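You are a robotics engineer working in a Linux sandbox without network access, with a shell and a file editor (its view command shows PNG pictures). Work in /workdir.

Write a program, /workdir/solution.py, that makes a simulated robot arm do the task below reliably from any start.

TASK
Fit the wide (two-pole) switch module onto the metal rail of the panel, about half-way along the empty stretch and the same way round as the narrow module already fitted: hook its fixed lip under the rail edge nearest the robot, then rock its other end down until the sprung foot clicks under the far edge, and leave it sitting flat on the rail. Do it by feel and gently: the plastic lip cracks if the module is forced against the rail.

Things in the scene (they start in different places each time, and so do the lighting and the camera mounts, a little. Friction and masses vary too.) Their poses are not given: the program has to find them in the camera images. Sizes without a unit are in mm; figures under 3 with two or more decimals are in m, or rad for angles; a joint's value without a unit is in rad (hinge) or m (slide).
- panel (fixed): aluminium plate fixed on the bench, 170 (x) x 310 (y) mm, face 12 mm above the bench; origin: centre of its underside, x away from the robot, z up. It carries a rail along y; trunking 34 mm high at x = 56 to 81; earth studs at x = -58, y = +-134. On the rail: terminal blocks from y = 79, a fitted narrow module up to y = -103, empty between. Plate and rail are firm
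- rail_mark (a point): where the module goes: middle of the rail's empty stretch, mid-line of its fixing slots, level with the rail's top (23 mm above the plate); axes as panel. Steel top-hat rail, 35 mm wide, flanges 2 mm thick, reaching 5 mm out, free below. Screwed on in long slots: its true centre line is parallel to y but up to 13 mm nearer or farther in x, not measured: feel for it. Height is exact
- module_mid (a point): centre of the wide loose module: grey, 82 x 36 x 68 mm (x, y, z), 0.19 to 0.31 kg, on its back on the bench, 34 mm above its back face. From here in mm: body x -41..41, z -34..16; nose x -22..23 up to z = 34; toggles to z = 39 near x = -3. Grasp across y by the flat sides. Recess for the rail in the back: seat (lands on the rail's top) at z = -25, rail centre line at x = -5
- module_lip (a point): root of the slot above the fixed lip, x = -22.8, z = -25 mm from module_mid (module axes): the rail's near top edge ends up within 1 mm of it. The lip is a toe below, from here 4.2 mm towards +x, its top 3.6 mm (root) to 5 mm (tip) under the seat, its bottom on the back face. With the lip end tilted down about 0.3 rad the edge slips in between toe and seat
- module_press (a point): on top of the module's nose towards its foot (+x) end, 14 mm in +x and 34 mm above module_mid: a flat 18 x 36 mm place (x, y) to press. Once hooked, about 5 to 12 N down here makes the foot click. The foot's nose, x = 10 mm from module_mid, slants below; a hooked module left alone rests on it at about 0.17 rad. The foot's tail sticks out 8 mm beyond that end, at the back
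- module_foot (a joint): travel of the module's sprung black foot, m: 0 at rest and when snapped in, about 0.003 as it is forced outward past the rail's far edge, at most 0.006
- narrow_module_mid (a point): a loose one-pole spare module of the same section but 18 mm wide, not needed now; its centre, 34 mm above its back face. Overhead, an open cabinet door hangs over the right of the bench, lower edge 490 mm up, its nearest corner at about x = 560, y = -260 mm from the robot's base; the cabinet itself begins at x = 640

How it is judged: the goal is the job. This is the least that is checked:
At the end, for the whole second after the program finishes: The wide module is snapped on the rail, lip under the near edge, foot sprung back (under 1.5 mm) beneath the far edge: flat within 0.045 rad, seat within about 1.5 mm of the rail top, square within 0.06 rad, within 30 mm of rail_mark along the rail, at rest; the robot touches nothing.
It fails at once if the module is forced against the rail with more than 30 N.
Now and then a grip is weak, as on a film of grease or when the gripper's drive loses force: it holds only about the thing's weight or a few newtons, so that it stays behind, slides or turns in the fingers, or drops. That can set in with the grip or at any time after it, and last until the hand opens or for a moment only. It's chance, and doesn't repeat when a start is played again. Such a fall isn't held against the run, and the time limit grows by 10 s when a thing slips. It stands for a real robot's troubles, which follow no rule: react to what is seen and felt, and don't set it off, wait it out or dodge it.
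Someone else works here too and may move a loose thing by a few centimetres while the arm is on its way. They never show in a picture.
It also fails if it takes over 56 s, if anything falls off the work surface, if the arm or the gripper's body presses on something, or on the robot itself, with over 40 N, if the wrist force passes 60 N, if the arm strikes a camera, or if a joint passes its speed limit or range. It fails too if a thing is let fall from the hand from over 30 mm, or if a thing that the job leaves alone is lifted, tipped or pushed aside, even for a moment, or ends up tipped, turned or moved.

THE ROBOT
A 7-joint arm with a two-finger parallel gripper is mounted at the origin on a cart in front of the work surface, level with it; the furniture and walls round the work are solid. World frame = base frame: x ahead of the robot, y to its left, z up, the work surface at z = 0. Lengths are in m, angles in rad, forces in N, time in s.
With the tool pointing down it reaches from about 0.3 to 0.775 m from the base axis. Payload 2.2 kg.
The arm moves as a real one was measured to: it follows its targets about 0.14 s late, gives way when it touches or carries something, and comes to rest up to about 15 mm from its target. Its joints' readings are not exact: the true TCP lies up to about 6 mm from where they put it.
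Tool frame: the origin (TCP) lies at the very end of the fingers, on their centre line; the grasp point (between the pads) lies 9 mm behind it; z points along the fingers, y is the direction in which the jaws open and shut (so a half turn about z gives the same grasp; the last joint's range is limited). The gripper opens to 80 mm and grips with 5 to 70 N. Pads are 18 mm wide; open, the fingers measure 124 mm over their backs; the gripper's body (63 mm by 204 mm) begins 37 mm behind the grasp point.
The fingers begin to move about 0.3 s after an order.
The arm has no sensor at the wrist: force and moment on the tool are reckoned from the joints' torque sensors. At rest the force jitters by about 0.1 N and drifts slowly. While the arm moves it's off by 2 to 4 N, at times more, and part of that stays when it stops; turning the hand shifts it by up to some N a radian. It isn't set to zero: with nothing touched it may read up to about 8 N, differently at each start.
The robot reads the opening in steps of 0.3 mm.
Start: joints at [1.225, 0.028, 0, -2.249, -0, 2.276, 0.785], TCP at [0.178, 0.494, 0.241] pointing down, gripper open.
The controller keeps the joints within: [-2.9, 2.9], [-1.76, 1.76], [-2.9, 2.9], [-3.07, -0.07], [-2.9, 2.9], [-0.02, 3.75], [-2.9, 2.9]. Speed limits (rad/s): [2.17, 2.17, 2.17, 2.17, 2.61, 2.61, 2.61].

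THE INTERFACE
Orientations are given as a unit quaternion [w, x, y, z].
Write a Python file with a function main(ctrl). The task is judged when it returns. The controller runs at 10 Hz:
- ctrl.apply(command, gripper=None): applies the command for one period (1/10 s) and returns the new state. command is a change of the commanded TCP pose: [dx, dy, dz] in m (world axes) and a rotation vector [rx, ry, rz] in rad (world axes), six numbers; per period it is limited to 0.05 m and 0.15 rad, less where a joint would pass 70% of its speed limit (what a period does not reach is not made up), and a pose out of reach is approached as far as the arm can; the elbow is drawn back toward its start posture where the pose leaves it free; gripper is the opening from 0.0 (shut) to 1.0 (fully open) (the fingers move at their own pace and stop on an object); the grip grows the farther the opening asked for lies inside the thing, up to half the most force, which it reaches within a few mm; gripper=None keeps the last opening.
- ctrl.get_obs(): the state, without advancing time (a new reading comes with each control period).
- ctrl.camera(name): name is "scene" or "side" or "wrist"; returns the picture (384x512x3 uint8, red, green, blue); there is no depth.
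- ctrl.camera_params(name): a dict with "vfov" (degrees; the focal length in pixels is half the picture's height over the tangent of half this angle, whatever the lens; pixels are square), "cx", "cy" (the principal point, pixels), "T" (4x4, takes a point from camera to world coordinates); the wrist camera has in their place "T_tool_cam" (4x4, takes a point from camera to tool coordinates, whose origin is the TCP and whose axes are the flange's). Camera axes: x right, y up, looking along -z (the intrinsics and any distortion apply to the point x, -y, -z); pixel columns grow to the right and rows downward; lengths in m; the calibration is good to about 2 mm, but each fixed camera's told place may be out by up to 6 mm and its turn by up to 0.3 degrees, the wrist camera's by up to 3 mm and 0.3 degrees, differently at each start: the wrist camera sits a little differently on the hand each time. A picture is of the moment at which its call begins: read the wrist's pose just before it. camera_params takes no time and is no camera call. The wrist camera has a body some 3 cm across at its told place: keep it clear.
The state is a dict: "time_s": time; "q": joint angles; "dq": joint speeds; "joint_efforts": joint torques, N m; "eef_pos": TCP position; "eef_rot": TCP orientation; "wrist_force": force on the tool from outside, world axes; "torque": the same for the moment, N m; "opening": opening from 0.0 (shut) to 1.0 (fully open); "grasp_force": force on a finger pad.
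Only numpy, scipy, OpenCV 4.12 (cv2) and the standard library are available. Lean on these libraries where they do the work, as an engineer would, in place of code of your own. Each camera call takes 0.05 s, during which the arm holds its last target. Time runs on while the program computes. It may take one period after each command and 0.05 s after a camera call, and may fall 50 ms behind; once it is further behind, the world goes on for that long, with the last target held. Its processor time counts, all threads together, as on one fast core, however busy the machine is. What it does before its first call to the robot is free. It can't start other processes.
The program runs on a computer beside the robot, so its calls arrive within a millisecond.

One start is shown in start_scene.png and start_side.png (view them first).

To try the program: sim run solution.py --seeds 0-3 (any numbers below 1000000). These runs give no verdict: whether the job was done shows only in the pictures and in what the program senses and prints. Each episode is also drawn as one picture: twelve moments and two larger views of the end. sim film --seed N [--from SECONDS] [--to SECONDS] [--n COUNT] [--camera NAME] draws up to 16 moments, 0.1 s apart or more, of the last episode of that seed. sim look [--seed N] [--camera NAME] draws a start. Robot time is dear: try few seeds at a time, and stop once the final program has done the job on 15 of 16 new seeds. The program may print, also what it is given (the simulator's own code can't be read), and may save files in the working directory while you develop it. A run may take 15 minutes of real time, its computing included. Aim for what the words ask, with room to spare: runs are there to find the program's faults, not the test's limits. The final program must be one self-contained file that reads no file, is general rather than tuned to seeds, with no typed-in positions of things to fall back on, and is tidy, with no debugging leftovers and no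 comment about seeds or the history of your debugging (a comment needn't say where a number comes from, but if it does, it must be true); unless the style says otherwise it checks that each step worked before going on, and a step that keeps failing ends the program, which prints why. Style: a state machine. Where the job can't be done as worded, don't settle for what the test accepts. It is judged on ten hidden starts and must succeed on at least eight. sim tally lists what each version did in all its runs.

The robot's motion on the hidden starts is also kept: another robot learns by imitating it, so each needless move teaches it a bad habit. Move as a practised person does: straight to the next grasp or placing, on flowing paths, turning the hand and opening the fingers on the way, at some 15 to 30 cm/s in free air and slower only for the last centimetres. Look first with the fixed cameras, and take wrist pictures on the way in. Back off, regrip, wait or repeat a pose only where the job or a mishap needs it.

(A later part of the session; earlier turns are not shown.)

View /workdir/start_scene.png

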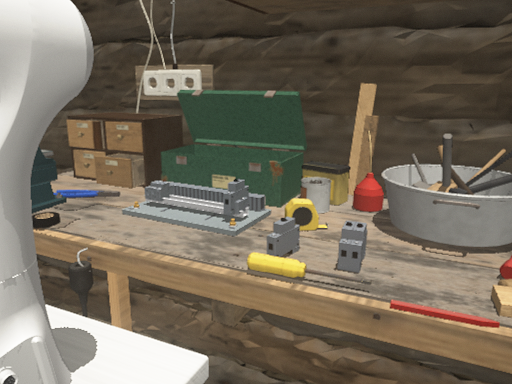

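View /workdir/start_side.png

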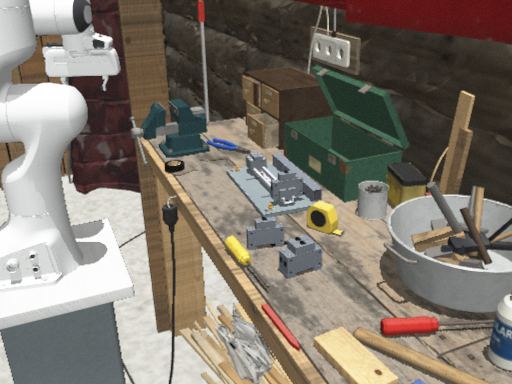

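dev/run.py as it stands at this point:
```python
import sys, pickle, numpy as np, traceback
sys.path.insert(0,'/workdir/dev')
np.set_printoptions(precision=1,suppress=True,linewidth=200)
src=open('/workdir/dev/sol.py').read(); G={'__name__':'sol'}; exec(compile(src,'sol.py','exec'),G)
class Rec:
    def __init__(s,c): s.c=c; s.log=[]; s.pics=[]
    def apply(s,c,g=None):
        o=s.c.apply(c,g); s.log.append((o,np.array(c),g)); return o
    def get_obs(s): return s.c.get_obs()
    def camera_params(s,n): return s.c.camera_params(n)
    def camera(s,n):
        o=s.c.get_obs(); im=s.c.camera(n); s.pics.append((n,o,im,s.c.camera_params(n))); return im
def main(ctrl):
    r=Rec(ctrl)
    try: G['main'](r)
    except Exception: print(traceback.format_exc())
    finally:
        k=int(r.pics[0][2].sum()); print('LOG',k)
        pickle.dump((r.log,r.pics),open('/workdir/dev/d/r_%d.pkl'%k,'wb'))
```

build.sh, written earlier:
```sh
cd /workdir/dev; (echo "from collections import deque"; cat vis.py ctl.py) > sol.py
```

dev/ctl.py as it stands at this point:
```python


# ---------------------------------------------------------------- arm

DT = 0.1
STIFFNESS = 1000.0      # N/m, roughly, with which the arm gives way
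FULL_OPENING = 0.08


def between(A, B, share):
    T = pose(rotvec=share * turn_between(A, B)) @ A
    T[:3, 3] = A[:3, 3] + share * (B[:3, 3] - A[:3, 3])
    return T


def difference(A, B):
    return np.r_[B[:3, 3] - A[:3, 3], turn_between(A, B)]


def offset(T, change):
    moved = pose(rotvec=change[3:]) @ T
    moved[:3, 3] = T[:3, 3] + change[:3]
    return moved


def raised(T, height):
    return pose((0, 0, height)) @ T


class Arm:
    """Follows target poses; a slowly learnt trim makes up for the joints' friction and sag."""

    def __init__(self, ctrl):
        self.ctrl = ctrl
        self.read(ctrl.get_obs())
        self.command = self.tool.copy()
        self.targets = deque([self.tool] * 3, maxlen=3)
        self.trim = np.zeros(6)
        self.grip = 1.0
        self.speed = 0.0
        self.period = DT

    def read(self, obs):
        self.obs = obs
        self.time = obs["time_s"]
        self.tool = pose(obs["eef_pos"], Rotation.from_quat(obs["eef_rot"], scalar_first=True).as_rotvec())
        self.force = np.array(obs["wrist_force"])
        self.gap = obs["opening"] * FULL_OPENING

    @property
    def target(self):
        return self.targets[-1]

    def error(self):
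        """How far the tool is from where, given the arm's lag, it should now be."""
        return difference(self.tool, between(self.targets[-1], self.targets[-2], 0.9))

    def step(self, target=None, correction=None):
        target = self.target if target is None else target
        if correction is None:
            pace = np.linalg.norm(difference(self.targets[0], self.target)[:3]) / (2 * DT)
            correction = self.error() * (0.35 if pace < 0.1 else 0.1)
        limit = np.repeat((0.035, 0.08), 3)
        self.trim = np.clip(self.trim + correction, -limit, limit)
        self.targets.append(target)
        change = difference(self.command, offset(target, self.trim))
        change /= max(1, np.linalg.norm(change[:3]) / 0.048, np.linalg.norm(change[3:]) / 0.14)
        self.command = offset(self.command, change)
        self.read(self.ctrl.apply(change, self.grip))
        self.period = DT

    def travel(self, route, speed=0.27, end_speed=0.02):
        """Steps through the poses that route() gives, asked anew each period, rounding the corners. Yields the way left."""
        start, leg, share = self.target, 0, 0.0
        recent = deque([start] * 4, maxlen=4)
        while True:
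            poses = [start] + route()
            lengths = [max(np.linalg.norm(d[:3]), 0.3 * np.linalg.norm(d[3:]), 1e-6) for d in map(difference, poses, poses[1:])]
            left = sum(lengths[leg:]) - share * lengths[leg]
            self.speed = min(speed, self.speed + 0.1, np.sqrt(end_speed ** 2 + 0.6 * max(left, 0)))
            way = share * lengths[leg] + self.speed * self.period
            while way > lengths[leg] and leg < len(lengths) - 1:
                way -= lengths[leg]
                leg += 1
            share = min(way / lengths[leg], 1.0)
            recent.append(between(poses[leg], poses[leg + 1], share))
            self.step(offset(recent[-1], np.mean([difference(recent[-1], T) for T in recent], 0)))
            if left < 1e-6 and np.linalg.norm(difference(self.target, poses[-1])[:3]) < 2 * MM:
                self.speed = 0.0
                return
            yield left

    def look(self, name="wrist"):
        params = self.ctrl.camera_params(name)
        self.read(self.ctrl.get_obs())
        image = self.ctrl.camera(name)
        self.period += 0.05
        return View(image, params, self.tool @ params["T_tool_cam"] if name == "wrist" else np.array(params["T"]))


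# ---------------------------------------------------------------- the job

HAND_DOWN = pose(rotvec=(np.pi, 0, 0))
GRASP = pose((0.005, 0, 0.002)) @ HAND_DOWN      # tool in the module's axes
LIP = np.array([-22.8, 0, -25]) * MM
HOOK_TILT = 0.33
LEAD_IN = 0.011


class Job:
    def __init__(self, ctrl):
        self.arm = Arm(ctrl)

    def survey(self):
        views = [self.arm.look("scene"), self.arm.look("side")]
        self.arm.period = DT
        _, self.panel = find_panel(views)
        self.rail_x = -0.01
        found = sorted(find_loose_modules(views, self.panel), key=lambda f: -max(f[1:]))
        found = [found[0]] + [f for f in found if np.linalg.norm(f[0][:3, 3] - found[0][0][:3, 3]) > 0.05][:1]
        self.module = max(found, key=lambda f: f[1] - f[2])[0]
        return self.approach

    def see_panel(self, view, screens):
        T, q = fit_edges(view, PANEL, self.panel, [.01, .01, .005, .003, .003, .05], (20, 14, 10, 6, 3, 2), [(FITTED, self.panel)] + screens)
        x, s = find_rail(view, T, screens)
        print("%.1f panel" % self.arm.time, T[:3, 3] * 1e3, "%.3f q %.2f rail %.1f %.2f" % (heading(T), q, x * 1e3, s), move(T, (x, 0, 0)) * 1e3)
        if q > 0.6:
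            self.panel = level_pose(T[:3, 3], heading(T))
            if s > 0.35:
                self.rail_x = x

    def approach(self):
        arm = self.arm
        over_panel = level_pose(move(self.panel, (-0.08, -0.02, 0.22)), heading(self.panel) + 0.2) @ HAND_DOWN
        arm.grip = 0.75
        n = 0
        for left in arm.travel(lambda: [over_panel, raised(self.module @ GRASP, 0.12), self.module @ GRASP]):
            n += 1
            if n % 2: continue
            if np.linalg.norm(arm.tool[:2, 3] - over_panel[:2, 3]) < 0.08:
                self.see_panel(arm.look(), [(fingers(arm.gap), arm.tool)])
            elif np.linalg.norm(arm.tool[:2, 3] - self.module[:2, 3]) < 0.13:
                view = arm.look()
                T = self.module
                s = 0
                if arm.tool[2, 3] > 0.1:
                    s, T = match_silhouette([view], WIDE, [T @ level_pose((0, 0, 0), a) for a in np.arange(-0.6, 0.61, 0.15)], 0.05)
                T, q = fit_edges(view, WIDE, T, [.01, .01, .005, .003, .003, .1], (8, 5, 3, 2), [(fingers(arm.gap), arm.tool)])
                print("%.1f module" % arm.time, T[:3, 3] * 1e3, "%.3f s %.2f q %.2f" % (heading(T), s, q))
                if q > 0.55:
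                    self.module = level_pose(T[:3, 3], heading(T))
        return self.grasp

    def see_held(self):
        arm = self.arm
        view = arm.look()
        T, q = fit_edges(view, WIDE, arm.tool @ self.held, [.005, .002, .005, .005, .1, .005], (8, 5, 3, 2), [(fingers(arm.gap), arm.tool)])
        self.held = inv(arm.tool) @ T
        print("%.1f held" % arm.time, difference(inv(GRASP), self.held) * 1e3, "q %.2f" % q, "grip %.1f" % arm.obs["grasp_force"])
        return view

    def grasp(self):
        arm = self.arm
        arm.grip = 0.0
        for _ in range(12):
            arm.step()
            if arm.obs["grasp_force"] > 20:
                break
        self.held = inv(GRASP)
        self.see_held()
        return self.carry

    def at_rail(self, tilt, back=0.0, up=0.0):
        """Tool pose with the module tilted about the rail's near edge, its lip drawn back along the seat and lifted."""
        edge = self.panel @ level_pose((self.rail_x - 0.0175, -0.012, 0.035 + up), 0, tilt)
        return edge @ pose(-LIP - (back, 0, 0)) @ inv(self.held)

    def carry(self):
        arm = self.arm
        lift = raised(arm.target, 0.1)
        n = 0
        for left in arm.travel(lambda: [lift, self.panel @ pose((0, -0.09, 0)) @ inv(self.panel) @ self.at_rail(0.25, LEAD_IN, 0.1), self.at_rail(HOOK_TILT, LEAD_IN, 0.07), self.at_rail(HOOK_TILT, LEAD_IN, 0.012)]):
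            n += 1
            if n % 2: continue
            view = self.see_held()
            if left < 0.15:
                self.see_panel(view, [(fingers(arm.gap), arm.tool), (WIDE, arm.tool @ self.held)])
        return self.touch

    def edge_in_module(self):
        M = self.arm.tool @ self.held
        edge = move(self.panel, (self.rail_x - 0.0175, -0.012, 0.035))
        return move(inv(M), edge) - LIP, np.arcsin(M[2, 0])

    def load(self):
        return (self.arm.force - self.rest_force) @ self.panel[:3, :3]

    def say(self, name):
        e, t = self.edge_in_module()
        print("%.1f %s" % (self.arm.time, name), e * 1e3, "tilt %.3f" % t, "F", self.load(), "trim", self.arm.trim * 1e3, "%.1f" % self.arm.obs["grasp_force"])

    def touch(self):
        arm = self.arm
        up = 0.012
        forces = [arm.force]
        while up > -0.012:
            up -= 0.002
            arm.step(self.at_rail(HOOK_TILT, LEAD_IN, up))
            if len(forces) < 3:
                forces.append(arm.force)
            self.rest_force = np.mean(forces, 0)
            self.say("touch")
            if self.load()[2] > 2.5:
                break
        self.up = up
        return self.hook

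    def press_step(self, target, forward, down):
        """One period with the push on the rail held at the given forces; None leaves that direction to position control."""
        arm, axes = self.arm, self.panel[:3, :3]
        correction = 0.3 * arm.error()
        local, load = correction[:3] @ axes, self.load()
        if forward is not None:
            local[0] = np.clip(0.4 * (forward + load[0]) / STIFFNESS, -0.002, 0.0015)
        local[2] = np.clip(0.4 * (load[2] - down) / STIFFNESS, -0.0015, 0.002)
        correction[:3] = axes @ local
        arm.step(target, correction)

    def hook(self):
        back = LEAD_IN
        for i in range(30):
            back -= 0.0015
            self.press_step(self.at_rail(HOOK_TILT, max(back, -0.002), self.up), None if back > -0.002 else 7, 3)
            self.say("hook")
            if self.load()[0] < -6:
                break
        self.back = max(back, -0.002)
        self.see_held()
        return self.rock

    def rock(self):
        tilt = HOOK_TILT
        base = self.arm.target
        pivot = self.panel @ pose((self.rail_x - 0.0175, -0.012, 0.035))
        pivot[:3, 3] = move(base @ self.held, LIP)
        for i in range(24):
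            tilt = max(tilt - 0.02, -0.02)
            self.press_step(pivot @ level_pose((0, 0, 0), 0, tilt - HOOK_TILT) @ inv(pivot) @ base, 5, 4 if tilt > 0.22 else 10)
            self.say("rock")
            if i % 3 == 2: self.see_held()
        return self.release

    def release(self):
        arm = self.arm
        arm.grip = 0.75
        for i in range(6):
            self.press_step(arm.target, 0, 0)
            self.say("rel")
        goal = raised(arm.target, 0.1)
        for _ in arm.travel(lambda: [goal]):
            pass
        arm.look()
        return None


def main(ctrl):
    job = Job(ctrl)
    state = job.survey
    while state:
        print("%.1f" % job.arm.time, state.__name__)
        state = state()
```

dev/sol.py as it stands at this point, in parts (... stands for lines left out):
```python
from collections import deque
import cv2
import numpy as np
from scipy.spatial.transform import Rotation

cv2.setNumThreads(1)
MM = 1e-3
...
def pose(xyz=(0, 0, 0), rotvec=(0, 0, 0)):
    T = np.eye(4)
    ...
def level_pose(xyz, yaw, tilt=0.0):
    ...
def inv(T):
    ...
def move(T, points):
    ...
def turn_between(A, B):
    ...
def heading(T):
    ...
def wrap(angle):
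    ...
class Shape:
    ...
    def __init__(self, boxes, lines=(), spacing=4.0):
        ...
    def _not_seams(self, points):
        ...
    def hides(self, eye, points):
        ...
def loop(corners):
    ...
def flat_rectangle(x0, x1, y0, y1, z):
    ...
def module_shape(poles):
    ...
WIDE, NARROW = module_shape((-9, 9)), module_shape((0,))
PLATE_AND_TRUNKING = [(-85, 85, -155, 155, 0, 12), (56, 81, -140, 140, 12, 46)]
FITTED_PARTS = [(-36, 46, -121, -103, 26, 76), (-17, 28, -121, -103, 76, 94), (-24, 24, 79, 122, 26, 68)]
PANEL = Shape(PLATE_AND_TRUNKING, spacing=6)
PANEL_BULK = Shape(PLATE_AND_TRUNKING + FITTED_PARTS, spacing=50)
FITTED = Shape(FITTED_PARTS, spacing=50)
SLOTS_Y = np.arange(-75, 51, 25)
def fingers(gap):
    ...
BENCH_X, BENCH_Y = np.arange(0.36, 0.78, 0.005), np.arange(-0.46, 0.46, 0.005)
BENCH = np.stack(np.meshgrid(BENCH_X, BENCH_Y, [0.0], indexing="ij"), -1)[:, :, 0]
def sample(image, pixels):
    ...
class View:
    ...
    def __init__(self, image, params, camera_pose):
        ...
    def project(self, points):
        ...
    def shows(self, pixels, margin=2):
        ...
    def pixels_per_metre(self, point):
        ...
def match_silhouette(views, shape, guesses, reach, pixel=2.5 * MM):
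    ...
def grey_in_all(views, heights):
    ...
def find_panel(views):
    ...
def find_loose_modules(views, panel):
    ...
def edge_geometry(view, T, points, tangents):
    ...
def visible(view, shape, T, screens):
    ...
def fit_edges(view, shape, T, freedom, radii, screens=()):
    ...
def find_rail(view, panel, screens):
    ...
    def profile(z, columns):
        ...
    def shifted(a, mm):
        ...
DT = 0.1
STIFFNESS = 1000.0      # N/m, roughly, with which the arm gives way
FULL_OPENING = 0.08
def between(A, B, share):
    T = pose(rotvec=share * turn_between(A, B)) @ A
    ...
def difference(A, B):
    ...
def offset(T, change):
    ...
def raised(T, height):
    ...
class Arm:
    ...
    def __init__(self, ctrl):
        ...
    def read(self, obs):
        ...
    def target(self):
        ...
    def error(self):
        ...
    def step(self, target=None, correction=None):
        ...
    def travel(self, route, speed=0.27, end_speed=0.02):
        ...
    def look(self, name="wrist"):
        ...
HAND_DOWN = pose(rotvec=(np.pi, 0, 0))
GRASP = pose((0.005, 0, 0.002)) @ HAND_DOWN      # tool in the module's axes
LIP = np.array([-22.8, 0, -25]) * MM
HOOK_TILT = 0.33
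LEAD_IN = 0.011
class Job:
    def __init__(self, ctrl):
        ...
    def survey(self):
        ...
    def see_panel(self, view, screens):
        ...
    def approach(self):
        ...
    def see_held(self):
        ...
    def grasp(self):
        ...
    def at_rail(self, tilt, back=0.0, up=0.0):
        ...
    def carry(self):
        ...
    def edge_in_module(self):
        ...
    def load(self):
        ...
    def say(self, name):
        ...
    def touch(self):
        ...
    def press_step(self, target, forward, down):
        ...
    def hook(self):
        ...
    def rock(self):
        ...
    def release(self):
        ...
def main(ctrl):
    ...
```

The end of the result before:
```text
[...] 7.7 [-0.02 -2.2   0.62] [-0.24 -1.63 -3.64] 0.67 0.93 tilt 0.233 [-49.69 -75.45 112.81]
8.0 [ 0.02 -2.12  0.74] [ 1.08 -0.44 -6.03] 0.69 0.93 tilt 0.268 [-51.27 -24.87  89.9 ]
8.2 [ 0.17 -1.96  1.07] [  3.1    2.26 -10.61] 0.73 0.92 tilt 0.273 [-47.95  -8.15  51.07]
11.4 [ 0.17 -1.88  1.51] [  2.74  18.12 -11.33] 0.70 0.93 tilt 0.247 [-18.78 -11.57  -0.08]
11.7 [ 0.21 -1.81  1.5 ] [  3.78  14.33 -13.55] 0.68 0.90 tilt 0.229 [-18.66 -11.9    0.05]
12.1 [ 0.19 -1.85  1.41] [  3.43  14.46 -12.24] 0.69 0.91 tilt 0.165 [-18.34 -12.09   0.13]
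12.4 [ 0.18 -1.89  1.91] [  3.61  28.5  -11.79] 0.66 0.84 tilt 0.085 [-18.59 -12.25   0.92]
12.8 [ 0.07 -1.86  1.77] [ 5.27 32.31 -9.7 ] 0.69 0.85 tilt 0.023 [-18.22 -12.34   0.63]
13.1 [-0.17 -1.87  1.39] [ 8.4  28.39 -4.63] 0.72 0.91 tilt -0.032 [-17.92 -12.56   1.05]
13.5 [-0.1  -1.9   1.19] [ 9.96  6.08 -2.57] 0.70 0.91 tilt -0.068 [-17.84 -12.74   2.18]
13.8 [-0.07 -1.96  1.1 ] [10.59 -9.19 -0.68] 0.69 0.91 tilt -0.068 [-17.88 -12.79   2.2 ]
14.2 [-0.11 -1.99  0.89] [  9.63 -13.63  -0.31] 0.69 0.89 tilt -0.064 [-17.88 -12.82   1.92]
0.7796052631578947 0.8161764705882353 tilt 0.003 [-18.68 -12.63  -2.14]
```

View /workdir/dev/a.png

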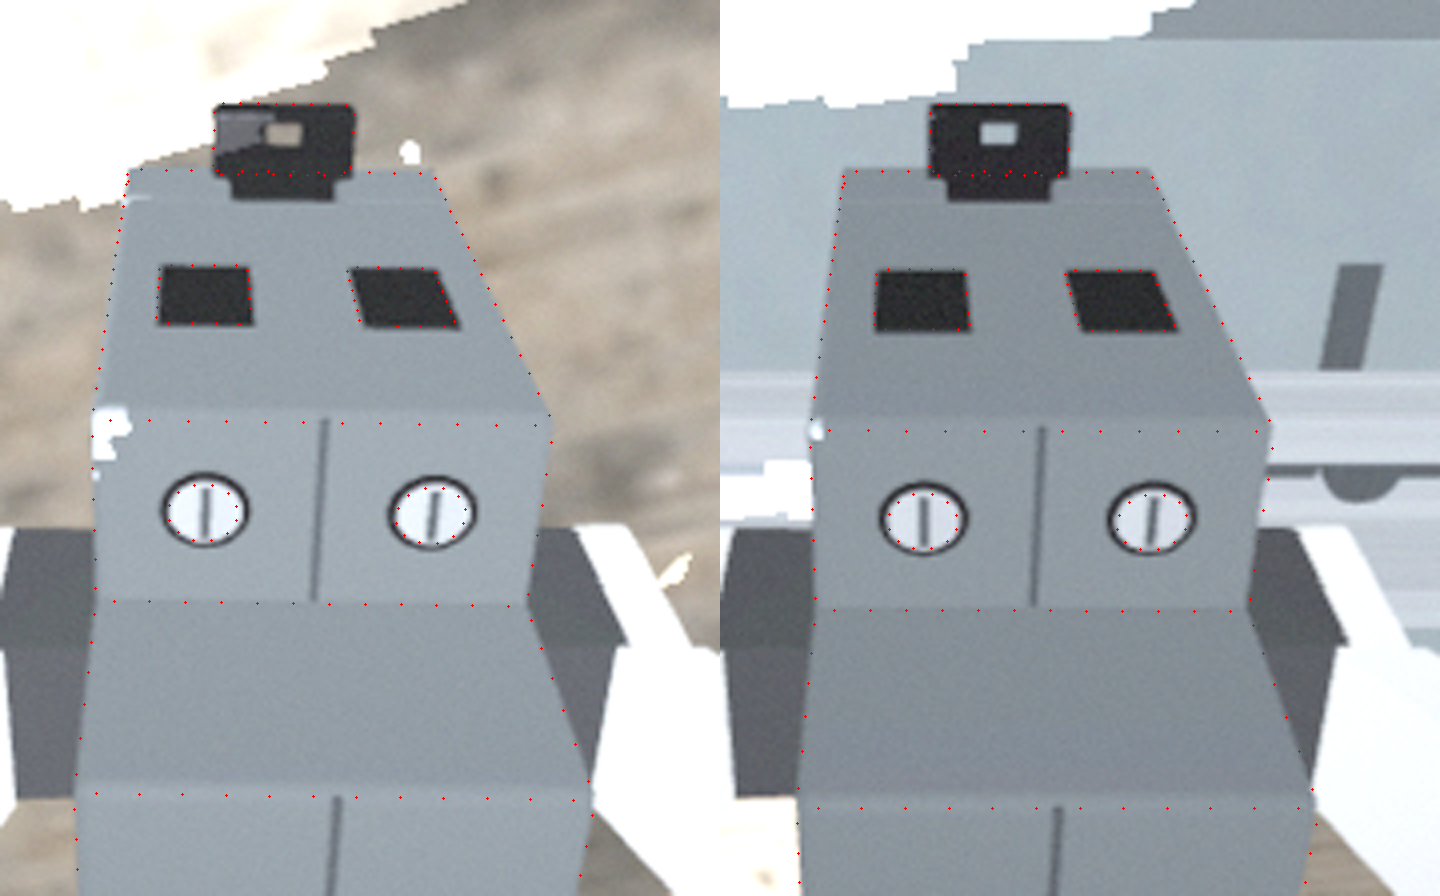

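```bash
cd /workdir/dev; cat >> vis.py <<'E'


def foot_travel(view, module):
    """How far the black tail stands out beyond its resting place."""
    xs = np.arange(44, 59, 0.25)
    strip = np.stack(np.meshgrid(xs, [-6, -5, -4, 4, 5, 6], [-32.5]), -1)[:, :, 0] * MM
    light = sample(view.light, view.project(move(module, strip))).mean(0)
    return (xs[2 + (light[4:] - light[:-4]).argmax()] - 50) * MM
E
python3 - <<'E'
s=open('ctl.py').read()
s=s[:s.index('# ---------------------------------------------------------------- the job')]
s+='''# ---------------------------------------------------------------- the job

HAND_DOWN = pose(rotvec=(np.pi, 0, 0))
HALF_TURN = pose(rotvec=(0, 0, np.pi))
GRASP = pose((0.004, 0, 0.002)) @ HAND_DOWN     # the tool in the module's axes
LIP = np.array([-22.8, 0, -25]) * MM
HOOK_TILT = 0.33
LEAD_IN = 0.011         # the rail's edge is to meet the seat this far from the lip's root

ON_BENCH = (0.01, 0.01, 0.005, 0.003, 0.003, 0.1)
IN_HAND = (0.005, 0.004, 0.005, 0.02, 0.1, 0.02)
ANYHOW = (0.01, 0.01, 0.01, 0.2, 0.2, 0.2)


class Failure(Exception):
    pass


class Job:
    def __init__(self, ctrl):
        self.arm = Arm(ctrl)
        self.rail_x = None
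        self.via = []
        self.tries = Counter()

    def retry(self, state, why, limit=3):
        print(f"{self.arm.time:.1f} s: {why}")
        self.tries[why] += 1
        if self.tries[why] > limit:
            raise Failure(why)
        return state

    def hand_screen(self):
        return [(fingers(self.arm.gap), self.arm.tool)]

    def see_panel(self, view, screens):
        screens = self.hand_screen() + screens
        T, found, _ = fit_edges(view, PANEL, self.panel, (0.01, 0.01, 0.005, 0.003, 0.003, 0.05), (20, 14, 10, 6, 3, 2), [(FITTED, self.panel)] + screens)
        x, clearness = find_rail(view, T, screens)
        dbg("panel", T[:3, 3] * 1e3, "%.3f q %.2f rail %.1f %.2f" % (heading(T), found, x * 1e3, clearness), move(T, (x, 0, 0)) * 1e3)
        if found > 0.7 and clearness > 0.35:
            self.panel, self.rail_x = level_pose(T[:3, 3], heading(T)), x

    def see_standing(self, view):
        guesses = [self.module @ level_pose((0, 0, 0), a) for a in np.arange(-0.75, 0.76, 0.15)]
        contrast, T = match_silhouette([view], WIDE, guesses, 0.06)
        fits = [fit_edges(view, WIDE, start, ON_BENCH, (8, 5, 3, 2), self.hand_screen()) for start in (self.module, T, T @ HALF_TURN)]
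        T, found, marks = max(fits, key=lambda f: f[1] + f[2])
        dbg("module", T[:3, 3] * 1e3, "%.3f s %.2f" % (heading(T), contrast), " ".join("%.2f/%.2f" % f[1:] for f in fits), "err", difference(self.arm.tool, self.module @ GRASP) * 1e3)
        if found > 0.5 and marks > 0.5:
            self.module = level_pose(T[:3, 3], heading(T))
            return True
        return False

    def see_held(self):
        arm = self.arm
        view = arm.look()
        T, _, marks = fit_edges(view, WIDE, arm.tool @ self.held, IN_HAND, (10, 6, 3, 2, 2), self.hand_screen())
        self.in_sight = marks > 0.55
        if self.in_sight:
            self.module, self.held = T, inv(arm.tool) @ T
            self.foot = foot_travel(view, T)
        dbg("held", self.slip() * 1e3, "q %.2f grip %.1f gap %.1f foot %.1f" % (marks, arm.obs["grasp_force"], arm.gap * 1e3, self.foot * 1e3))
        return view

    def slip(self):
        return difference(np.eye(4), self.held @ inv(self.first_held))

    def slipped(self):
        slip = self.slip()
        return not self.in_sight or np.linalg.norm(slip[:3]) > 0.005 or np.linalg.norm(slip[3:]) > 0.12

    def rail_edge(self):
        return self.panel @ pose((self.rail_x - 0.0175, -0.012, 0.035))

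    def at_rail(self, tilt, back=0.0, up=0.0):
        """Tool pose with the module tilted about the rail's near edge, its lip drawn back along the seat and lifted."""
        return self.rail_edge() @ level_pose((0, 0, up), 0, tilt) @ pose(-LIP - (back, 0, 0)) @ inv(self.held)

    def seating(self, module):
        """Where the rail's near edge lies from the lip's root, in the module's axes, and the module's tilt."""
        return move(inv(module), self.rail_edge()[:3, 3]) - LIP, np.arcsin(module[2, 0])

    def load(self):
        return (self.arm.force - self.rest_force) @ self.panel[:3, :3]

    def say(self, name):
        e, t = self.seating(self.arm.tool @ self.held)
        dbg(name, e * 1e3, "tilt %.3f" % t, "F", self.load(), "trim", self.arm.trim * 1e3, "%.1f" % self.arm.obs["grasp_force"])

    def press_step(self, target, forward, down):
        """One period with the push on the rail held at the given forces; None leaves that direction to position control."""
        arm, axes = self.arm, self.panel[:3, :3]
        correction = 0.3 * arm.error()
        local, load = correction[:3] @ axes, self.load()
        if forward is not None:
            local[0] = np.clip(0.5 * (forward + load[0]) / STIFFNESS, -0.004, 0.002)
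        local[2] = np.clip(0.5 * (load[2] - down) / STIFFNESS, -0.002, 0.004)
        correction[:3] = axes @ local
        arm.step(target, correction)

    def survey(self):
        views = [self.arm.look("scene"), self.arm.look("side")]
        self.arm.period = DT
        _, self.panel = find_panel(views)
        found = sorted(find_loose_modules(views, self.panel), key=lambda f: -max(f[1:]))
        found = [found[0]] + [f for f in found if np.linalg.norm(f[0][:3, 3] - found[0][0][:3, 3]) > 0.05][:1]
        self.module = max(found, key=lambda f: f[1] - f[2])[0]
        self.via = [level_pose(move(self.panel, (-0.08, -0.02, 0.22)), heading(self.panel) + 0.2) @ HAND_DOWN]
        return self.approach

    def approach(self):
        arm = self.arm
        arm.grip = 0.72
        for tick, left in enumerate(arm.travel(lambda: self.via + [raised(self.module @ GRASP, 0.11), self.module @ GRASP])):
            if tick % 2:
                continue
            if self.via and np.linalg.norm(arm.tool[:2, 3] - self.via[0][:2, 3]) < 0.08:
                self.see_panel(arm.look(), [])
            elif np.linalg.norm(arm.tool[:2, 3] - self.module[:2, 3]) < 0.16:
                self.see_standing(arm.look())
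        self.via = []
        return self.grasp

    def grasp(self):
        arm = self.arm
        arm.grip = 0.0
        for _ in range(12):
            arm.step()
            if arm.obs["grasp_force"] > 20:
                break
        self.first_held = self.held = inv(arm.tool) @ self.module
        self.foot = 0
        self.see_held()
        dbg("grasp", difference(inv(GRASP), self.held) * 1e3)
        self.first_held = self.held
        return self.carry

    def carry(self):
        arm = self.arm
        lift = raised(arm.target, 0.085)
        aside = pose(self.panel[:3, 1] * -0.1)
        route = lambda: [lift, aside @ self.at_rail(0.2, LEAD_IN, 0.1), self.at_rail(HOOK_TILT, LEAD_IN, 0.085), self.at_rail(HOOK_TILT, LEAD_IN, 0.01)]
        for tick, left in enumerate(arm.travel(route)):
            if tick % 2:
                view = self.see_held()
                if arm.gap < 0.03:
                    raise Failure("dropped")
                if left < 0.15:
                    self.see_panel(view, [(WIDE, self.module)])
        return self.touch

    def touch(self):
        arm = self.arm
        forces = []
        for up in np.arange(0.008, -0.0121, -0.002):
            arm.step(self.at_rail(HOOK_TILT, LEAD_IN, up))
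            if len(forces) < 3:
                forces.append(arm.force)
                self.rest_force = np.mean(forces, 0)
            self.say("touch")
            if self.load()[2] > 2.5:
                break
        return self.hook

    def hook(self):
        arm = self.arm
        along = (arm.tool @ self.held)[:3, 0]
        for tick in range(35):
            edge, _ = self.seating(arm.tool @ self.held)
            if edge[0] > 0.003:
                self.press_step(pose(along * 0.002) @ arm.target, None, 3)
            else:
                self.press_step(arm.target, 8, 3)
            self.say("hook")
            if tick % 3 == 2:
                self.see_held()
                if self.slipped():
                    raise Failure("slipped")
            if self.load()[0] < -5:
                break
        return self.rock

    def rock(self):
        arm = self.arm
        base, turned = arm.target, 0.0
        pivot = self.rail_edge()
        pivot[:3, 3] = move(base @ self.held, LIP)
        for tick in range(35):
            aim = self.seating(arm.target @ self.held)[1]
            turned += np.clip(aim + 0.005, 0, 0.025)
            self.press_step(pivot @ level_pose((0, 0, 0), 0, -turned) @ inv(pivot) @ base, 4, 4 if aim > 0.26 else 11)
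            self.say("rock")
            if tick % 3 == 2:
                self.see_held()
                if self.slipped():
                    raise Failure("slipped")
                if self.seating(self.module)[1] < 0.02 and self.foot < 0.001:
                    break
        return self.release

    def release(self):
        arm = self.arm
        arm.grip = 0.72
        for _ in range(5):
            self.press_step(arm.target, 0, 0)
            self.say("rel")
        goal = raised(arm.target, 0.06)
        for _ in arm.travel(lambda: [goal]):
            pass
        view = arm.look()
        T, q, m = fit_edges(view, WIDE, self.module, ANYHOW, (10, 6, 3, 2, 2), self.hand_screen())
        self.see_panel(view, [(WIDE, T)])
        e, t = self.seating(T)
        dbg("FINAL", e * 1e3, "tilt %.3f q %.2f %.2f foot %.1f" % (t, q, m, foot_travel(view, T) * 1e3), turn_between(self.panel, T) * 1e3)
        return None


def dbg(*a):
    print("%.1f" % JOB.arm.time, *a)


def main(ctrl):
    global JOB
    JOB = job = Job(ctrl)
    state = job.survey
    try:
        while state:
            print("%.1f" % job.arm.time, state.__name__.upper())
            state = state()
    except Failure as why:
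        print("Gave up:", why)
        for _ in range(6):
            job.arm.step(); job.arm.look()
        job.arm.look("scene"); job.arm.look("side")
'''
open('ctl.py','w').write(s)
E
sed -i 's/import deque/import Counter, deque/' build.sh; sh build.sh; cd ..; sim run dev/run.py --seeds 1-2 > dev/o.txt; cat dev/o.txt
```

```text
seed 1: ran (13.78 s, 0.28 s of it while the program computed)
  peaks (forces smoothed over 0.04 s; joint_speed as a share of its limit): {'wrist_N': 13.43, 'joint_speed': 0.34}
  printed:
    0.0 SURVEY
    0.1 APPROACH
    2.2 panel [591.  232.1  -1.6] 0.153 q 0.93 rail -27.0 0.74 [564.3 228.   -1.6]
    2.5 panel [590.7 231.9  -1.8] 0.153 q 0.90 rail -27.0 0.69 [564.1 227.7  -1.8]
    3.1 module [ 459.4 -150.1   29.4] 0.022 s 0.67 0.80/0.73 0.79/0.73 0.76/0.64 err [ -32.  -131.  -133.1   17.9  -15.8  -94.3]
    3.4 module [ 458.8 -149.    28.6] 0.023 s 0.75 0.77/0.68 0.78/0.68 0.75/0.65 err [ -22.4  -81.6 -128.6    4.7  -12.3 -116.7]
    3.6 module [ 458.7 -147.4   28.6] 0.024 s 0.72 0.81/0.76 0.80/0.76 0.76/0.68 err [  -6.8  -29.4 -118.9  -16.2    3.2  -42.1]
    3.9 module [ 458.8 -146.2   29.9] 0.023 s 0.78 0.85/0.76 0.83/0.74 0.78/0.77 err [  4.2   4.3 -86.  -24.5  14.2   9.1]
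    4.1 module [ 459.  -146.2   31.2] 0.023 s 0.84 0.85/0.79 0.85/0.79 0.69/0.73 err [  8.5   3.6 -32.8 -12.6   3.8   9.9]
    4.4 GRASP
    5.0 held [-0.5 -0.5 -0.6 -1.7  0.6 -2.1] q 0.89 grip 34.9 gap 35.5 foot 0.0
    5.0 grasp [-4.5 -1.8 -4.2 -6.9 -4.6  5.6]
    5.0 CARRY
    5.2 held [-0.  -0.   0.1 -0.2  0.7  1.3] q 0.90 grip 34.9 gap 35.5 foot 0.0
    5.5 held [-0.  -0.   0.1 -0.7  1.   0.8] q 0.90 grip 34.9 gap 35.5 foot 0.0
    5.7 held [ 0.  -0.   0.   0.2  0.5  0.4] q 0.91 grip 34.9 gap 35.5 foot 0.0
    6.0 held [ 0.1 -0.  -0.2 -0.1 -0.3 -0.5] q 0.92 grip 34.9 gap 35.5 foot 0.0
    6.2 held [ 0.2 -0.  -0.4 -1.2 -3.9 -0.3] q 0.93 grip 34.9 gap 35.5 foot 0.0
    6.5 held [ 0.1  0.  -0.3 -1.3 -5.  -0.8] q 0.93 grip 34.9 gap 35.5 foot 0.0
    6.7 held [-0.1  0.2  0.1 -1.5 -1.9 -4.9] q 0.93 grip 34.9 gap 35.5 foot 0.0
    6.7 panel [589.8 232.4  -1.9] 0.154 q 0.97 rail -27.0 0.75 [563.2 228.3  -1.9]
    7.0 held [-0.   0.2  0.  -1.5 -2.1 -3.7] q 0.93 grip 34.9 gap 35.5 foot 0.0
    7.0 panel [590.3 232.4  -2.2] 0.155 q 0.90 rail -27.0 0.75 [563.6 228.2  -2.2]
    7.2 held [ 0.2  0.2 -0.5 -1.2 -6.8 -3.1] q 0.93 grip 34.9 gap 35.5 foot 0.0
    7.2 panel [590.6 232.3  -2.3] 0.155 q 0.86 rail -27.0 0.77 [563.9 228.1  -2.3]
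    7.5 held [ 0.1  0.2 -0.2  0.1 -3.  -4.2] q 0.93 grip 34.9 gap 35.5 foot 0.0
    7.5 panel [590.3 232.8  -2.7] 0.156 q 0.59 rail -27.0 0.78 [563.7 228.6  -2.7]
    7.7 TOUCH
    7.8 touch [ 9.6 -0.3 -7.6] tilt 0.328 F [0. 0. 0.] trim [  9.1   4.8   3.    0.4 -24.4  -5.4] 34.9
    7.9 touch [ 8.6 -0.4 -5. ] tilt 0.330 F [ 0.  -0.3 -0.1] trim [  9.5   4.7   3.6   2.3 -25.3  -4.8] 34.9
    8.0 touch [ 7.6 -0.7 -4. ] tilt 0.332 F [ 0.3 -0.3  0.4] trim [  9.3   4.5   4.4   4.  -25.   -4.6] 34.9
    8.1 touch [ 7.5 -0.9 -3.6] tilt 0.333 F [ 0.2 -0.   0.7] trim [  8.7   4.1   4.7   5.5 -24.   -4.6] 34.9
    8.2 touch [ 7.7 -0.9 -3. ] tilt 0.334 F [0.3 0.5 0.6] trim [  8.    3.7   4.5   6.7 -22.7  -4.7] 34.9
    8.3 touch [ 8.5 -0.9 -1.8] tilt 0.333 F [ 0.2 -0.2  0.8] trim [  7.4   3.2   3.7   7.9 -21.2  -4.9] 34.9
    8.4 touch [ 9.8 -0.8  0.2] tilt 0.333 F [-0.4  0.4 -0.1] trim [  6.8   2.8   2.8   9.1 -19.8  -5.2] 34.9
    8.5 touch [ 9.5 -1.   0.5] tilt 0.335 F [-4.2  0.1  6.1] trim [  6.5   2.4   1.9  10.3 -18.7  -5.7] 35.0
    8.5 HOOK
    8.6 hook [ 9.5 -1.   0.6] tilt 0.335 F [-3.8  0.2  6.1] trim [  6.1   2.    3.5  10.9 -17.   -6.3] 35.0
    8.7 hook [ 9.5 -1.   0.6] tilt 0.335 F [-3.9  0.8  5.8] trim [  5.8   1.6   5.   11.5 -15.3  -6.8] 35.0
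    8.8 hook [ 9.1 -0.8  0.5] tilt 0.336 F [-3.5  0.9  4. ] trim [  6.    1.3   6.4  12.1 -13.6  -7.4] 34.9
    8.8 held [-0.   0.3 -0.2 -0.4 -7.7 -4.9] q 0.93 grip 34.9 gap 35.5 foot 0.0
    9.0 hook [7.  0.8 0.2] tilt 0.334 F [-2.   1.2  0.5] trim [  6.7   1.1   6.9  12.6 -11.7  -7.8] 34.9
    9.1 hook [4.8 1.6 0.3] tilt 0.336 F [-1.2 -0.   0.8] trim [ 7.3  1.4  5.7 12.8 -9.1 -7.2] 34.9
    9.2 hook [2.6 1.7 0.3] tilt 0.337 F [-2.2 -0.3  2.5] trim [ 7.8  2.   4.6 12.2 -5.8 -5.4] 35.0
    9.2 held [-0.   0.3 -0.2 -0.5 -7.9 -4.9] q 0.93 grip 35.0 gap 35.5 foot 0.0
    9.3 hook [1.9 1.6 0.5] tilt 0.329 F [-5.1  0.2  4.3] trim [ 9.7  2.9  4.3 10.9 -2.5 -3.1] 35.0
    9.3 ROCK
    9.4 rock [1.9 1.6 0.4] tilt 0.321 F [-4.5 -0.5  4.3] trim [ 9.1  3.4  4.5 10.3 -1.5 -1.2] 35.0
    9.5 rock [1.9 1.5 0.3] tilt 0.304 F [-3.2  0.   2.7] trim [ 8.7  3.8  4.6 10.4 -1.8  0.4] 35.0
    9.6 rock [1.7 1.2 0.3] tilt 0.281 F [-3.4  0.2  3.6] trim [ 9.1  4.3  4.  10.8  0.2  1.6] 35.0
    9.6 held [ 0.   0.3 -0.2 -1.  -9.  -6.1] q 0.93 grip 35.0 gap 35.5 foot 0.2
    9.8 rock [1.6 1.2 0.4] tilt 0.247 F [-4.7  0.1  5.3] trim [ 9.3  4.7  2.  11.4  2.8  2.4] 35.0
    9.9 rock [1.5 1.2 0.4] tilt 0.226 F [-4.9 -0.   5.2] trim [ 8.9  4.9  0.  12.6  3.3  2.9] 35.0
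    10.0 rock [1.5 1.2 0.5] tilt 0.203 F [-5.  -0.6  5.6] trim [ 8.4  5.2 -2.  13.5  4.9  3.3] 35.0
    10.0 held [  0.    0.3  -0.3  -0.3 -11.7  -4.6] q 0.93 grip 35.0 gap 35.5 foot 0.2
    10.1 rock [1.5 1.  0.4] tilt 0.170 F [-4.5 -1.1  8.4] trim [ 7.9  5.4 -4.  14.4  7.   3.6] 35.0
    10.2 rock [1.4 1.  0.4] tilt 0.150 F [-3.7 -1.4  8.6] trim [ 7.6  5.6 -5.3 15.6  7.5  3.7] 35.0
    10.3 rock [1.4 1.1 0.4] tilt 0.127 F [-3.6 -1.   8.9] trim [ 7.7  5.9 -6.5 16.3  9.5  3.8] 35.0
    10.3 held [  0.    0.2  -0.4  -2.1 -18.4  -3.4] q 0.84 grip 35.0 gap 35.5 foot 1.5
    10.5 rock [1.4 1.  0. ] tilt 0.088 F [-1.9 -0.5  9.6] trim [ 7.8  6.2 -7.5 17.1 12.2  3.9] 35.0
    10.6 rock [1.3 1.  0.1] tilt 0.066 F [-3.2 -0.3 10.4] trim [ 8.8  6.7 -8.2 18.2 12.6  3.9] 35.0
    10.7 rock [1.3 1.  0.1] tilt 0.040 F [-3.8 -1.2 10.8] trim [ 9.2  7.  -8.5 19.2 13.9  4. ] 35.0
    10.7 held [  0.2   0.2  -0.9   0.6 -26.6  -2. ] q 0.84 grip 35.0 gap 35.5 foot 2.3
    10.8 rock [ 0.6  0.9 -0.3] tilt -0.000 F [-9.3 -1.6 21.1] trim [ 9.2  7.3 -8.6 20.3 14.9  4. ] 35.0
    10.9 rock [ 0.8  0.8 -0.7] tilt -0.012 F [-4.  -1.6 10.4] trim [ 6.6  7.2 -4.6 21.8 13.5  4. ] 35.0
    11.0 rock [ 0.9  0.7 -0.8] tilt -0.014 F [-3.2 -1.6 10. ] trim [ 6.5  7.5 -4.9 23.2 11.5  4.3] 35.0
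    11.0 held [  0.1   0.2  -0.8   2.8 -25.1  -3.6] q 0.93 grip 35.0 gap 35.5 foot 0.0
    11.0 RELEASE
    11.2 rel [ 0.9  0.7 -0.6] tilt -0.013 F [-3. -2. 10.] trim [ 4.9  7.5 -0.9 24.5  8.9  4.5] 35.0
    11.3 rel [ 0.9  0.7 -0.6] tilt -0.013 F [-2.8 -2.5  9.8] trim [ 3.4  7.5  3.1 25.6  6.4  4.8] 35.0
    11.4 rel [ 0.9  0.8 -0.6] tilt -0.013 F [-2.1 -1.9  8.7] trim [ 2.   7.6  7.1 26.6  3.7  5. ] 35.0
    11.5 rel [ 0.7 -0.9 -0.9] tilt -0.011 F [ 2.  -0.3  3. ] trim [ 0.9  7.7 11.1 27.5  1.   5.2] 0.0
    11.6 rel [ 0.3 -2.9 -1.2] tilt -0.009 F [2.1 0.3 2.6] trim [ 1.9  7.6 12.6 27.3 -1.4  5.3] 0.0
    12.4 panel [590.6 232.2  -2.8] 0.155 q 0.77 rail -27.5 0.66 [563.5 228.   -2.7]
    12.4 FINAL [0.4 0.7 1.3] tilt 0.008 q 0.80 0.81 foot -0.2 [ 2.4 -7.3 -3.7]
    LOG 62406050
seed 2: ran (14.14 s, 0.24 s of it while the program computed)
  peaks (forces smoothed over 0.04 s; joint_speed as a share of its limit): {'wrist_N': 12.27, 'joint_speed': 0.44}; upsets: ['module was moved 19 mm at 3.6 s']
  printed:
    0.0 SURVEY
    0.1 APPROACH
    2.2 panel [581.4 162.6  -1. ] -0.143 q 0.91 rail -19.5 0.70 [562.1 165.4  -1. ]
    2.5 panel [580.5 162.6  -2.4] -0.144 q 0.95 rail -19.5 0.78 [561.2 165.4  -2.4]
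    2.7 panel [580.  162.4  -2.6] -0.143 q 0.96 rail -19.5 0.81 [560.7 165.2  -2.6]
    3.4 module [ 451.6 -258.4   29.8] -0.216 s 0.74 0.16/0.11 0.69/0.73 0.57/0.57 err [ -14.  -142.  -140.3   -2.5   -0.1  -36.7]
    3.6 module [ 468.  -266.8   29.2] -0.214 s 0.80 0.15/0.05 0.69/0.72 0.58/0.55 err [ -12.7 -103.8 -132.4  -10.9    5.  -113.3]
    3.9 module [ 467.3 -265.9   27.2] -0.209 s 0.76 0.67/0.70 0.67/0.70 0.58/0.56 err [  13.1  -50.7 -118.1  -15.9   11.2  -37.1]
    4.1 module [ 467.5 -263.2   28.2] -0.213 s 0.81 0.85/0.84 0.85/0.84 0.74/0.76 err [ 11.8  -1.9 -88.   -8.8   9.9  17. ]
    4.4 module [ 467.2 -262.2   29.1] -0.215 s 0.79 0.79/0.72 0.79/0.72 0.69/0.73 err [  3.    7.6 -34.5  -0.9  -4.4  12.7]
    4.6 GRASP
    5.2 held [ 0.3  1.5 -1.7 -7.4 10.7  2.3] q 0.85 grip 34.9 gap 35.5 foot 0.0
    5.2 grasp [ -6.5   0.8  -7.1 -16.8   5.7   4.7]
    5.2 CARRY
    5.5 held [-0.  -0.1  0.1  0.1  1.5  1.9] q 0.83 grip 34.9 gap 35.5 foot 0.0
    5.7 held [ 0.  -0.1 -0.1  1.7 -1.9  4.1] q 0.88 grip 34.9 gap 35.5 foot 0.0
    6.0 held [-0.  -0.1 -0.   1.4 -1.4  3.6] q 0.88 grip 34.9 gap 35.5 foot 0.0
    6.2 held [ 0.1 -0.1 -0.2 -0.1 -3.2  4.2] q 0.86 grip 34.9 gap 35.5 foot 0.0
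    6.5 held [-0.1 -0.1  0.   0.4 -3.6  3.7] q 0.88 grip 34.9 gap 35.5 foot 0.0
    6.7 held [ 0.3 -0.1 -0.6  0.4 -5.7  4.7] q 0.89 grip 34.9 gap 35.5 foot 0.0
    7.0 held [-0.1  0.  -0.  -0.6 -5.8  1.4] q 0.93 grip 34.9 gap 35.5 foot 0.0
    7.2 held [ -0.1   0.   -0.2  -1.5 -12.1   1. ] q 0.93 grip 34.9 gap 35.5 foot 0.2
    7.2 panel [579.4 165.7  -3.4] -0.140 q 0.98 rail -19.5 0.77 [560.1 168.5  -3.4]
    7.5 held [ 0.   0.  -0.2  0.5 -6.5  1.9] q 0.93 grip 34.9 gap 35.5 foot 0.0
    7.5 panel [579.4 165.8  -3.6] -0.141 q 0.95 rail -19.5 0.78 [560.1 168.5  -3.6]
    7.7 held [ 0.1  0.  -0.5  0.9 -9.4  3.1] q 0.93 grip 34.9 gap 35.5 foot 0.0
    7.7 panel [579.3 165.5  -4.4] -0.141 q 0.84 rail -19.5 0.79 [560.  168.3  -4.4]
    8.0 held [  0.2  -0.   -0.8  -0.6 -12.9   4.2] q 0.93 grip 34.9 gap 35.5 foot 0.0
    8.0 panel [579.2 165.   -5.2] -0.139 q 0.56 rail -20.0 0.82 [559.4 167.8  -5.2]
    8.1 TOUCH
    8.2 touch [ 11.9  -1.  -11.1] tilt 0.324 F [0. 0. 0.] trim [  6.7   5.5   5.   -1.5 -25.2  -4.4] 34.9
    8.3 touch [10.4 -1.  -8.2] tilt 0.329 F [ 0.3 -0.1  0. ] trim [  8.1   4.9   5.3   0.6 -26.6  -3.7] 34.9
    8.4 touch [ 9.1 -0.9 -6.5] tilt 0.333 F [1.  0.  0.1] trim [  8.8   4.3   5.2   2.6 -27.3  -3.2] 34.9
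    8.5 touch [ 8.4 -0.7 -5.1] tilt 0.335 F [ 0.6 -0.4  0.1] trim [  8.9   4.    4.9   4.4 -26.5  -3. ] 34.9
    8.6 touch [ 8.6 -0.3 -3.5] tilt 0.336 F [ 0.6 -1.1  0.4] trim [  8.6   3.7   4.2   5.7 -24.9  -2.7] 34.9
    8.7 touch [ 9.6  0.1 -1.5] tilt 0.335 F [ 0.7 -0.7 -0.1] trim [  8.2   3.7   3.4   6.7 -22.9  -2.6] 34.9
    8.8 touch [ 9.7 -0.2 -0.6] tilt 0.336 F [-1.3 -1.8  6. ] trim [  8.    3.7   2.6   7.4 -21.2  -2.6] 34.9
    8.8 HOOK
    8.9 hook [ 9.5 -0.6 -0.7] tilt 0.336 F [-0.4 -1.2  3.2] trim [  7.7   3.7   4.1   7.2 -19.3  -2. ] 34.9
    9.0 hook [ 9.  -0.7 -0.8] tilt 0.336 F [-0.6 -0.6  2.5] trim [  7.4   3.6   4.2   6.4 -17.3  -0.3] 34.9
    9.1 hook [ 8.  -0.5 -0.7] tilt 0.336 F [-0.8 -1.2  2.4] trim [  7.6   3.4   4.    5.3 -15.5   1.6] 34.9
    9.1 held [  0.3  -0.1  -1.   -0.3 -16.8   5.2] q 0.92 grip 34.9 gap 35.5 foot 0.0
    9.3 hook [ 5.5 -0.6 -1. ] tilt 0.334 F [-1.2 -1.3  2.5] trim [  8.    3.3   3.7   4.1 -13.5   3.2] 34.9
    9.4 hook [ 3.5 -0.7 -1. ] tilt 0.336 F [-1.8 -0.9  3.1] trim [  8.3   3.1   3.5   3.  -10.9   3.9] 34.9
    9.5 hook [ 1.5 -0.8 -1. ] tilt 0.337 F [-2.8 -1.   3.1] trim [ 8.7  2.9  3.5  1.8 -7.8  4. ] 34.9
    9.5 held [  0.3  -0.1  -1.1  -0.3 -20.1   5.6] q 0.92 grip 34.9 gap 35.5 foot 0.0
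    9.6 hook [ 1.4 -0.8 -1. ] tilt 0.327 F [-4.7 -1.9  5.6] trim [10.6  2.5  3.5  0.9 -4.5  3.7] 34.9
    9.7 hook [ 1.3 -0.9 -1. ] tilt 0.323 F [-5.3 -1.8  5.3] trim [12.2  2.   4.8  1.3 -3.2  3.2] 34.9
    9.7 ROCK
    9.8 rock [ 1.2 -0.9 -0.9] tilt 0.317 F [-6.3 -2.2  7.8] trim [11.5  1.8  5.5  2.2 -3.3  2.7] 34.9
    9.9 rock [ 1.  -1.1 -0.7] tilt 0.301 F [-7.1 -2.9  8.6] trim [10.3  1.7  7.4  3.5 -4.6  2.4] 34.9
    10.0 rock [ 0.8 -1.2 -0.7] tilt 0.279 F [-6.4 -1.6  7.9] trim [ 8.8  1.5  9.7  5.8 -3.2  2. ] 34.9
    10.0 held [  0.1  -0.2  -0.9   0.7 -35.5   7.2] q 0.93 grip 34.9 gap 35.5 foot 0.0
    10.2 rock [ 1.4 -1.3 -1.4] tilt 0.232 F [-3.3 -0.6  3.2] trim [ 7.5  1.3  8.1  8.3 -0.9  1.7] 34.9
    10.3 rock [ 1.6 -1.1 -1.7] tilt 0.213 F [-0.8 -0.2 -0. ] trim [ 7.8  0.9  6.1  9.7 -0.4  1.6] 34.9
    10.4 rock [ 1.5  0.  -1.5] tilt 0.190 F [-2.5  0.4  2.8] trim [ 9.4  0.4  4.1 10.6  1.9  1.7] 34.9
    10.4 held [  0.1  -0.1  -0.7   1.  -23.4   6. ] q 0.93 grip 34.9 gap 35.5 foot 0.0
    10.5 rock [ 1.2  0.3 -1. ] tilt 0.169 F [-3.9 -0.3  4.1] trim [10.1  0.4  2.1 11.6  4.7  2. ] 34.9
    10.6 rock [ 1.2  0.3 -1. ] tilt 0.147 F [-3.2 -0.1  4.9] trim [10.2  0.5  0.1 12.1  5.2  2.2] 34.9
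    10.7 rock [ 1.1  0.3 -1. ] tilt 0.123 F [-3.1  0.2  5.9] trim [10.6  0.6 -1.9 13.   6.7  2.3] 34.9
    10.7 held [  0.   -0.1  -0.8   0.3 -29.8   5.4] q 0.84 grip 34.9 gap 35.5 foot 1.5
    10.9 rock [ 1.2  0.4 -1.1] tilt 0.085 F [-4.1 -1.1  8.4] trim [11.   0.6 -3.9 14.1  8.5  2.4] 34.9
    11.0 rock [ 1.2  0.4 -1.1] tilt 0.063 F [-3.4 -1.6  8.2] trim [11.   0.8 -5.2 15.4  8.1  2.4] 34.9
    11.1 rock [ 1.2  0.5 -1.1] tilt 0.039 F [-3.8 -0.9  9.9] trim [11.3  0.8 -6.6 16.9  8.7  2.5] 34.9
    11.1 held [  0.1  -0.   -1.2   2.3 -44.6   2.8] q 0.85 grip 34.9 gap 35.5 foot 2.3
    11.2 rock [ 1.1  0.5 -1.9] tilt -0.005 F [-7.9 -1.5 13.9] trim [11.5  1.  -7.1 18.6  9.5  2.5] 35.0
    11.3 rock [ 1.3  0.6 -2.1] tilt -0.013 F [-6.2 -1.4 12. ] trim [ 9.6  1.4 -5.7 20.1  8.3  2.6] 35.0
    11.4 rock [ 1.4  0.6 -2.1] tilt -0.014 F [-6.1 -2.5 12.5] trim [ 8.5  1.6 -5.2 21.2  5.6  2.6] 35.0
    11.4 held [ -0.   -0.1  -0.8   2.  -32.    3.7] q 0.92 grip 35.0 gap 35.5 foot 0.0
    11.4 RELEASE
    11.6 rel [ 1.2  0.4 -1.3] tilt -0.002 F [-5.9 -3.2 12.9] trim [ 5.5  2.2 -1.2 21.9  2.8  2.6] 35.0
    11.7 rel [ 1.2  0.4 -1.3] tilt -0.003 F [-5.2 -4.  12.5] trim [ 2.6  2.7  2.8 22.1 -0.2  2.6] 35.0
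    11.8 rel [ 1.2  0.3 -1.4] tilt -0.003 F [-4.  -3.2 10.1] trim [ 0.   3.2  6.8 22.2 -3.3  2.6] 35.0
    11.9 rel [ 0.3 -0.3 -1.8] tilt 0.001 F [ 0.4 -0.4  3.7] trim [-1.9  3.6 10.8 21.9 -6.4  2.7] 0.0
    12.0 rel [-0.5 -0.8 -2. ] tilt 0.004 F [ 0.7 -0.5  4.3] trim [-1.7  3.6 12.6 20.8 -8.4  3. ] 0.0
    12.8 panel [578.9 164.2  -3.2] -0.139 q 0.69 rail -19.5 0.66 [559.6 166.9  -3.2]
    12.8 FINAL [ 1.4  0.7 -0.2] tilt -0.003 q 0.76 0.81 foot 0.0 [-5.5  3.4  0. ]
    LOG 74850875
seed 1 drawn, picture: /workdir/pics/film_18_1.png
seed 2 drawn, picture: /workdir/pics/film_18_2.png
2 run
```

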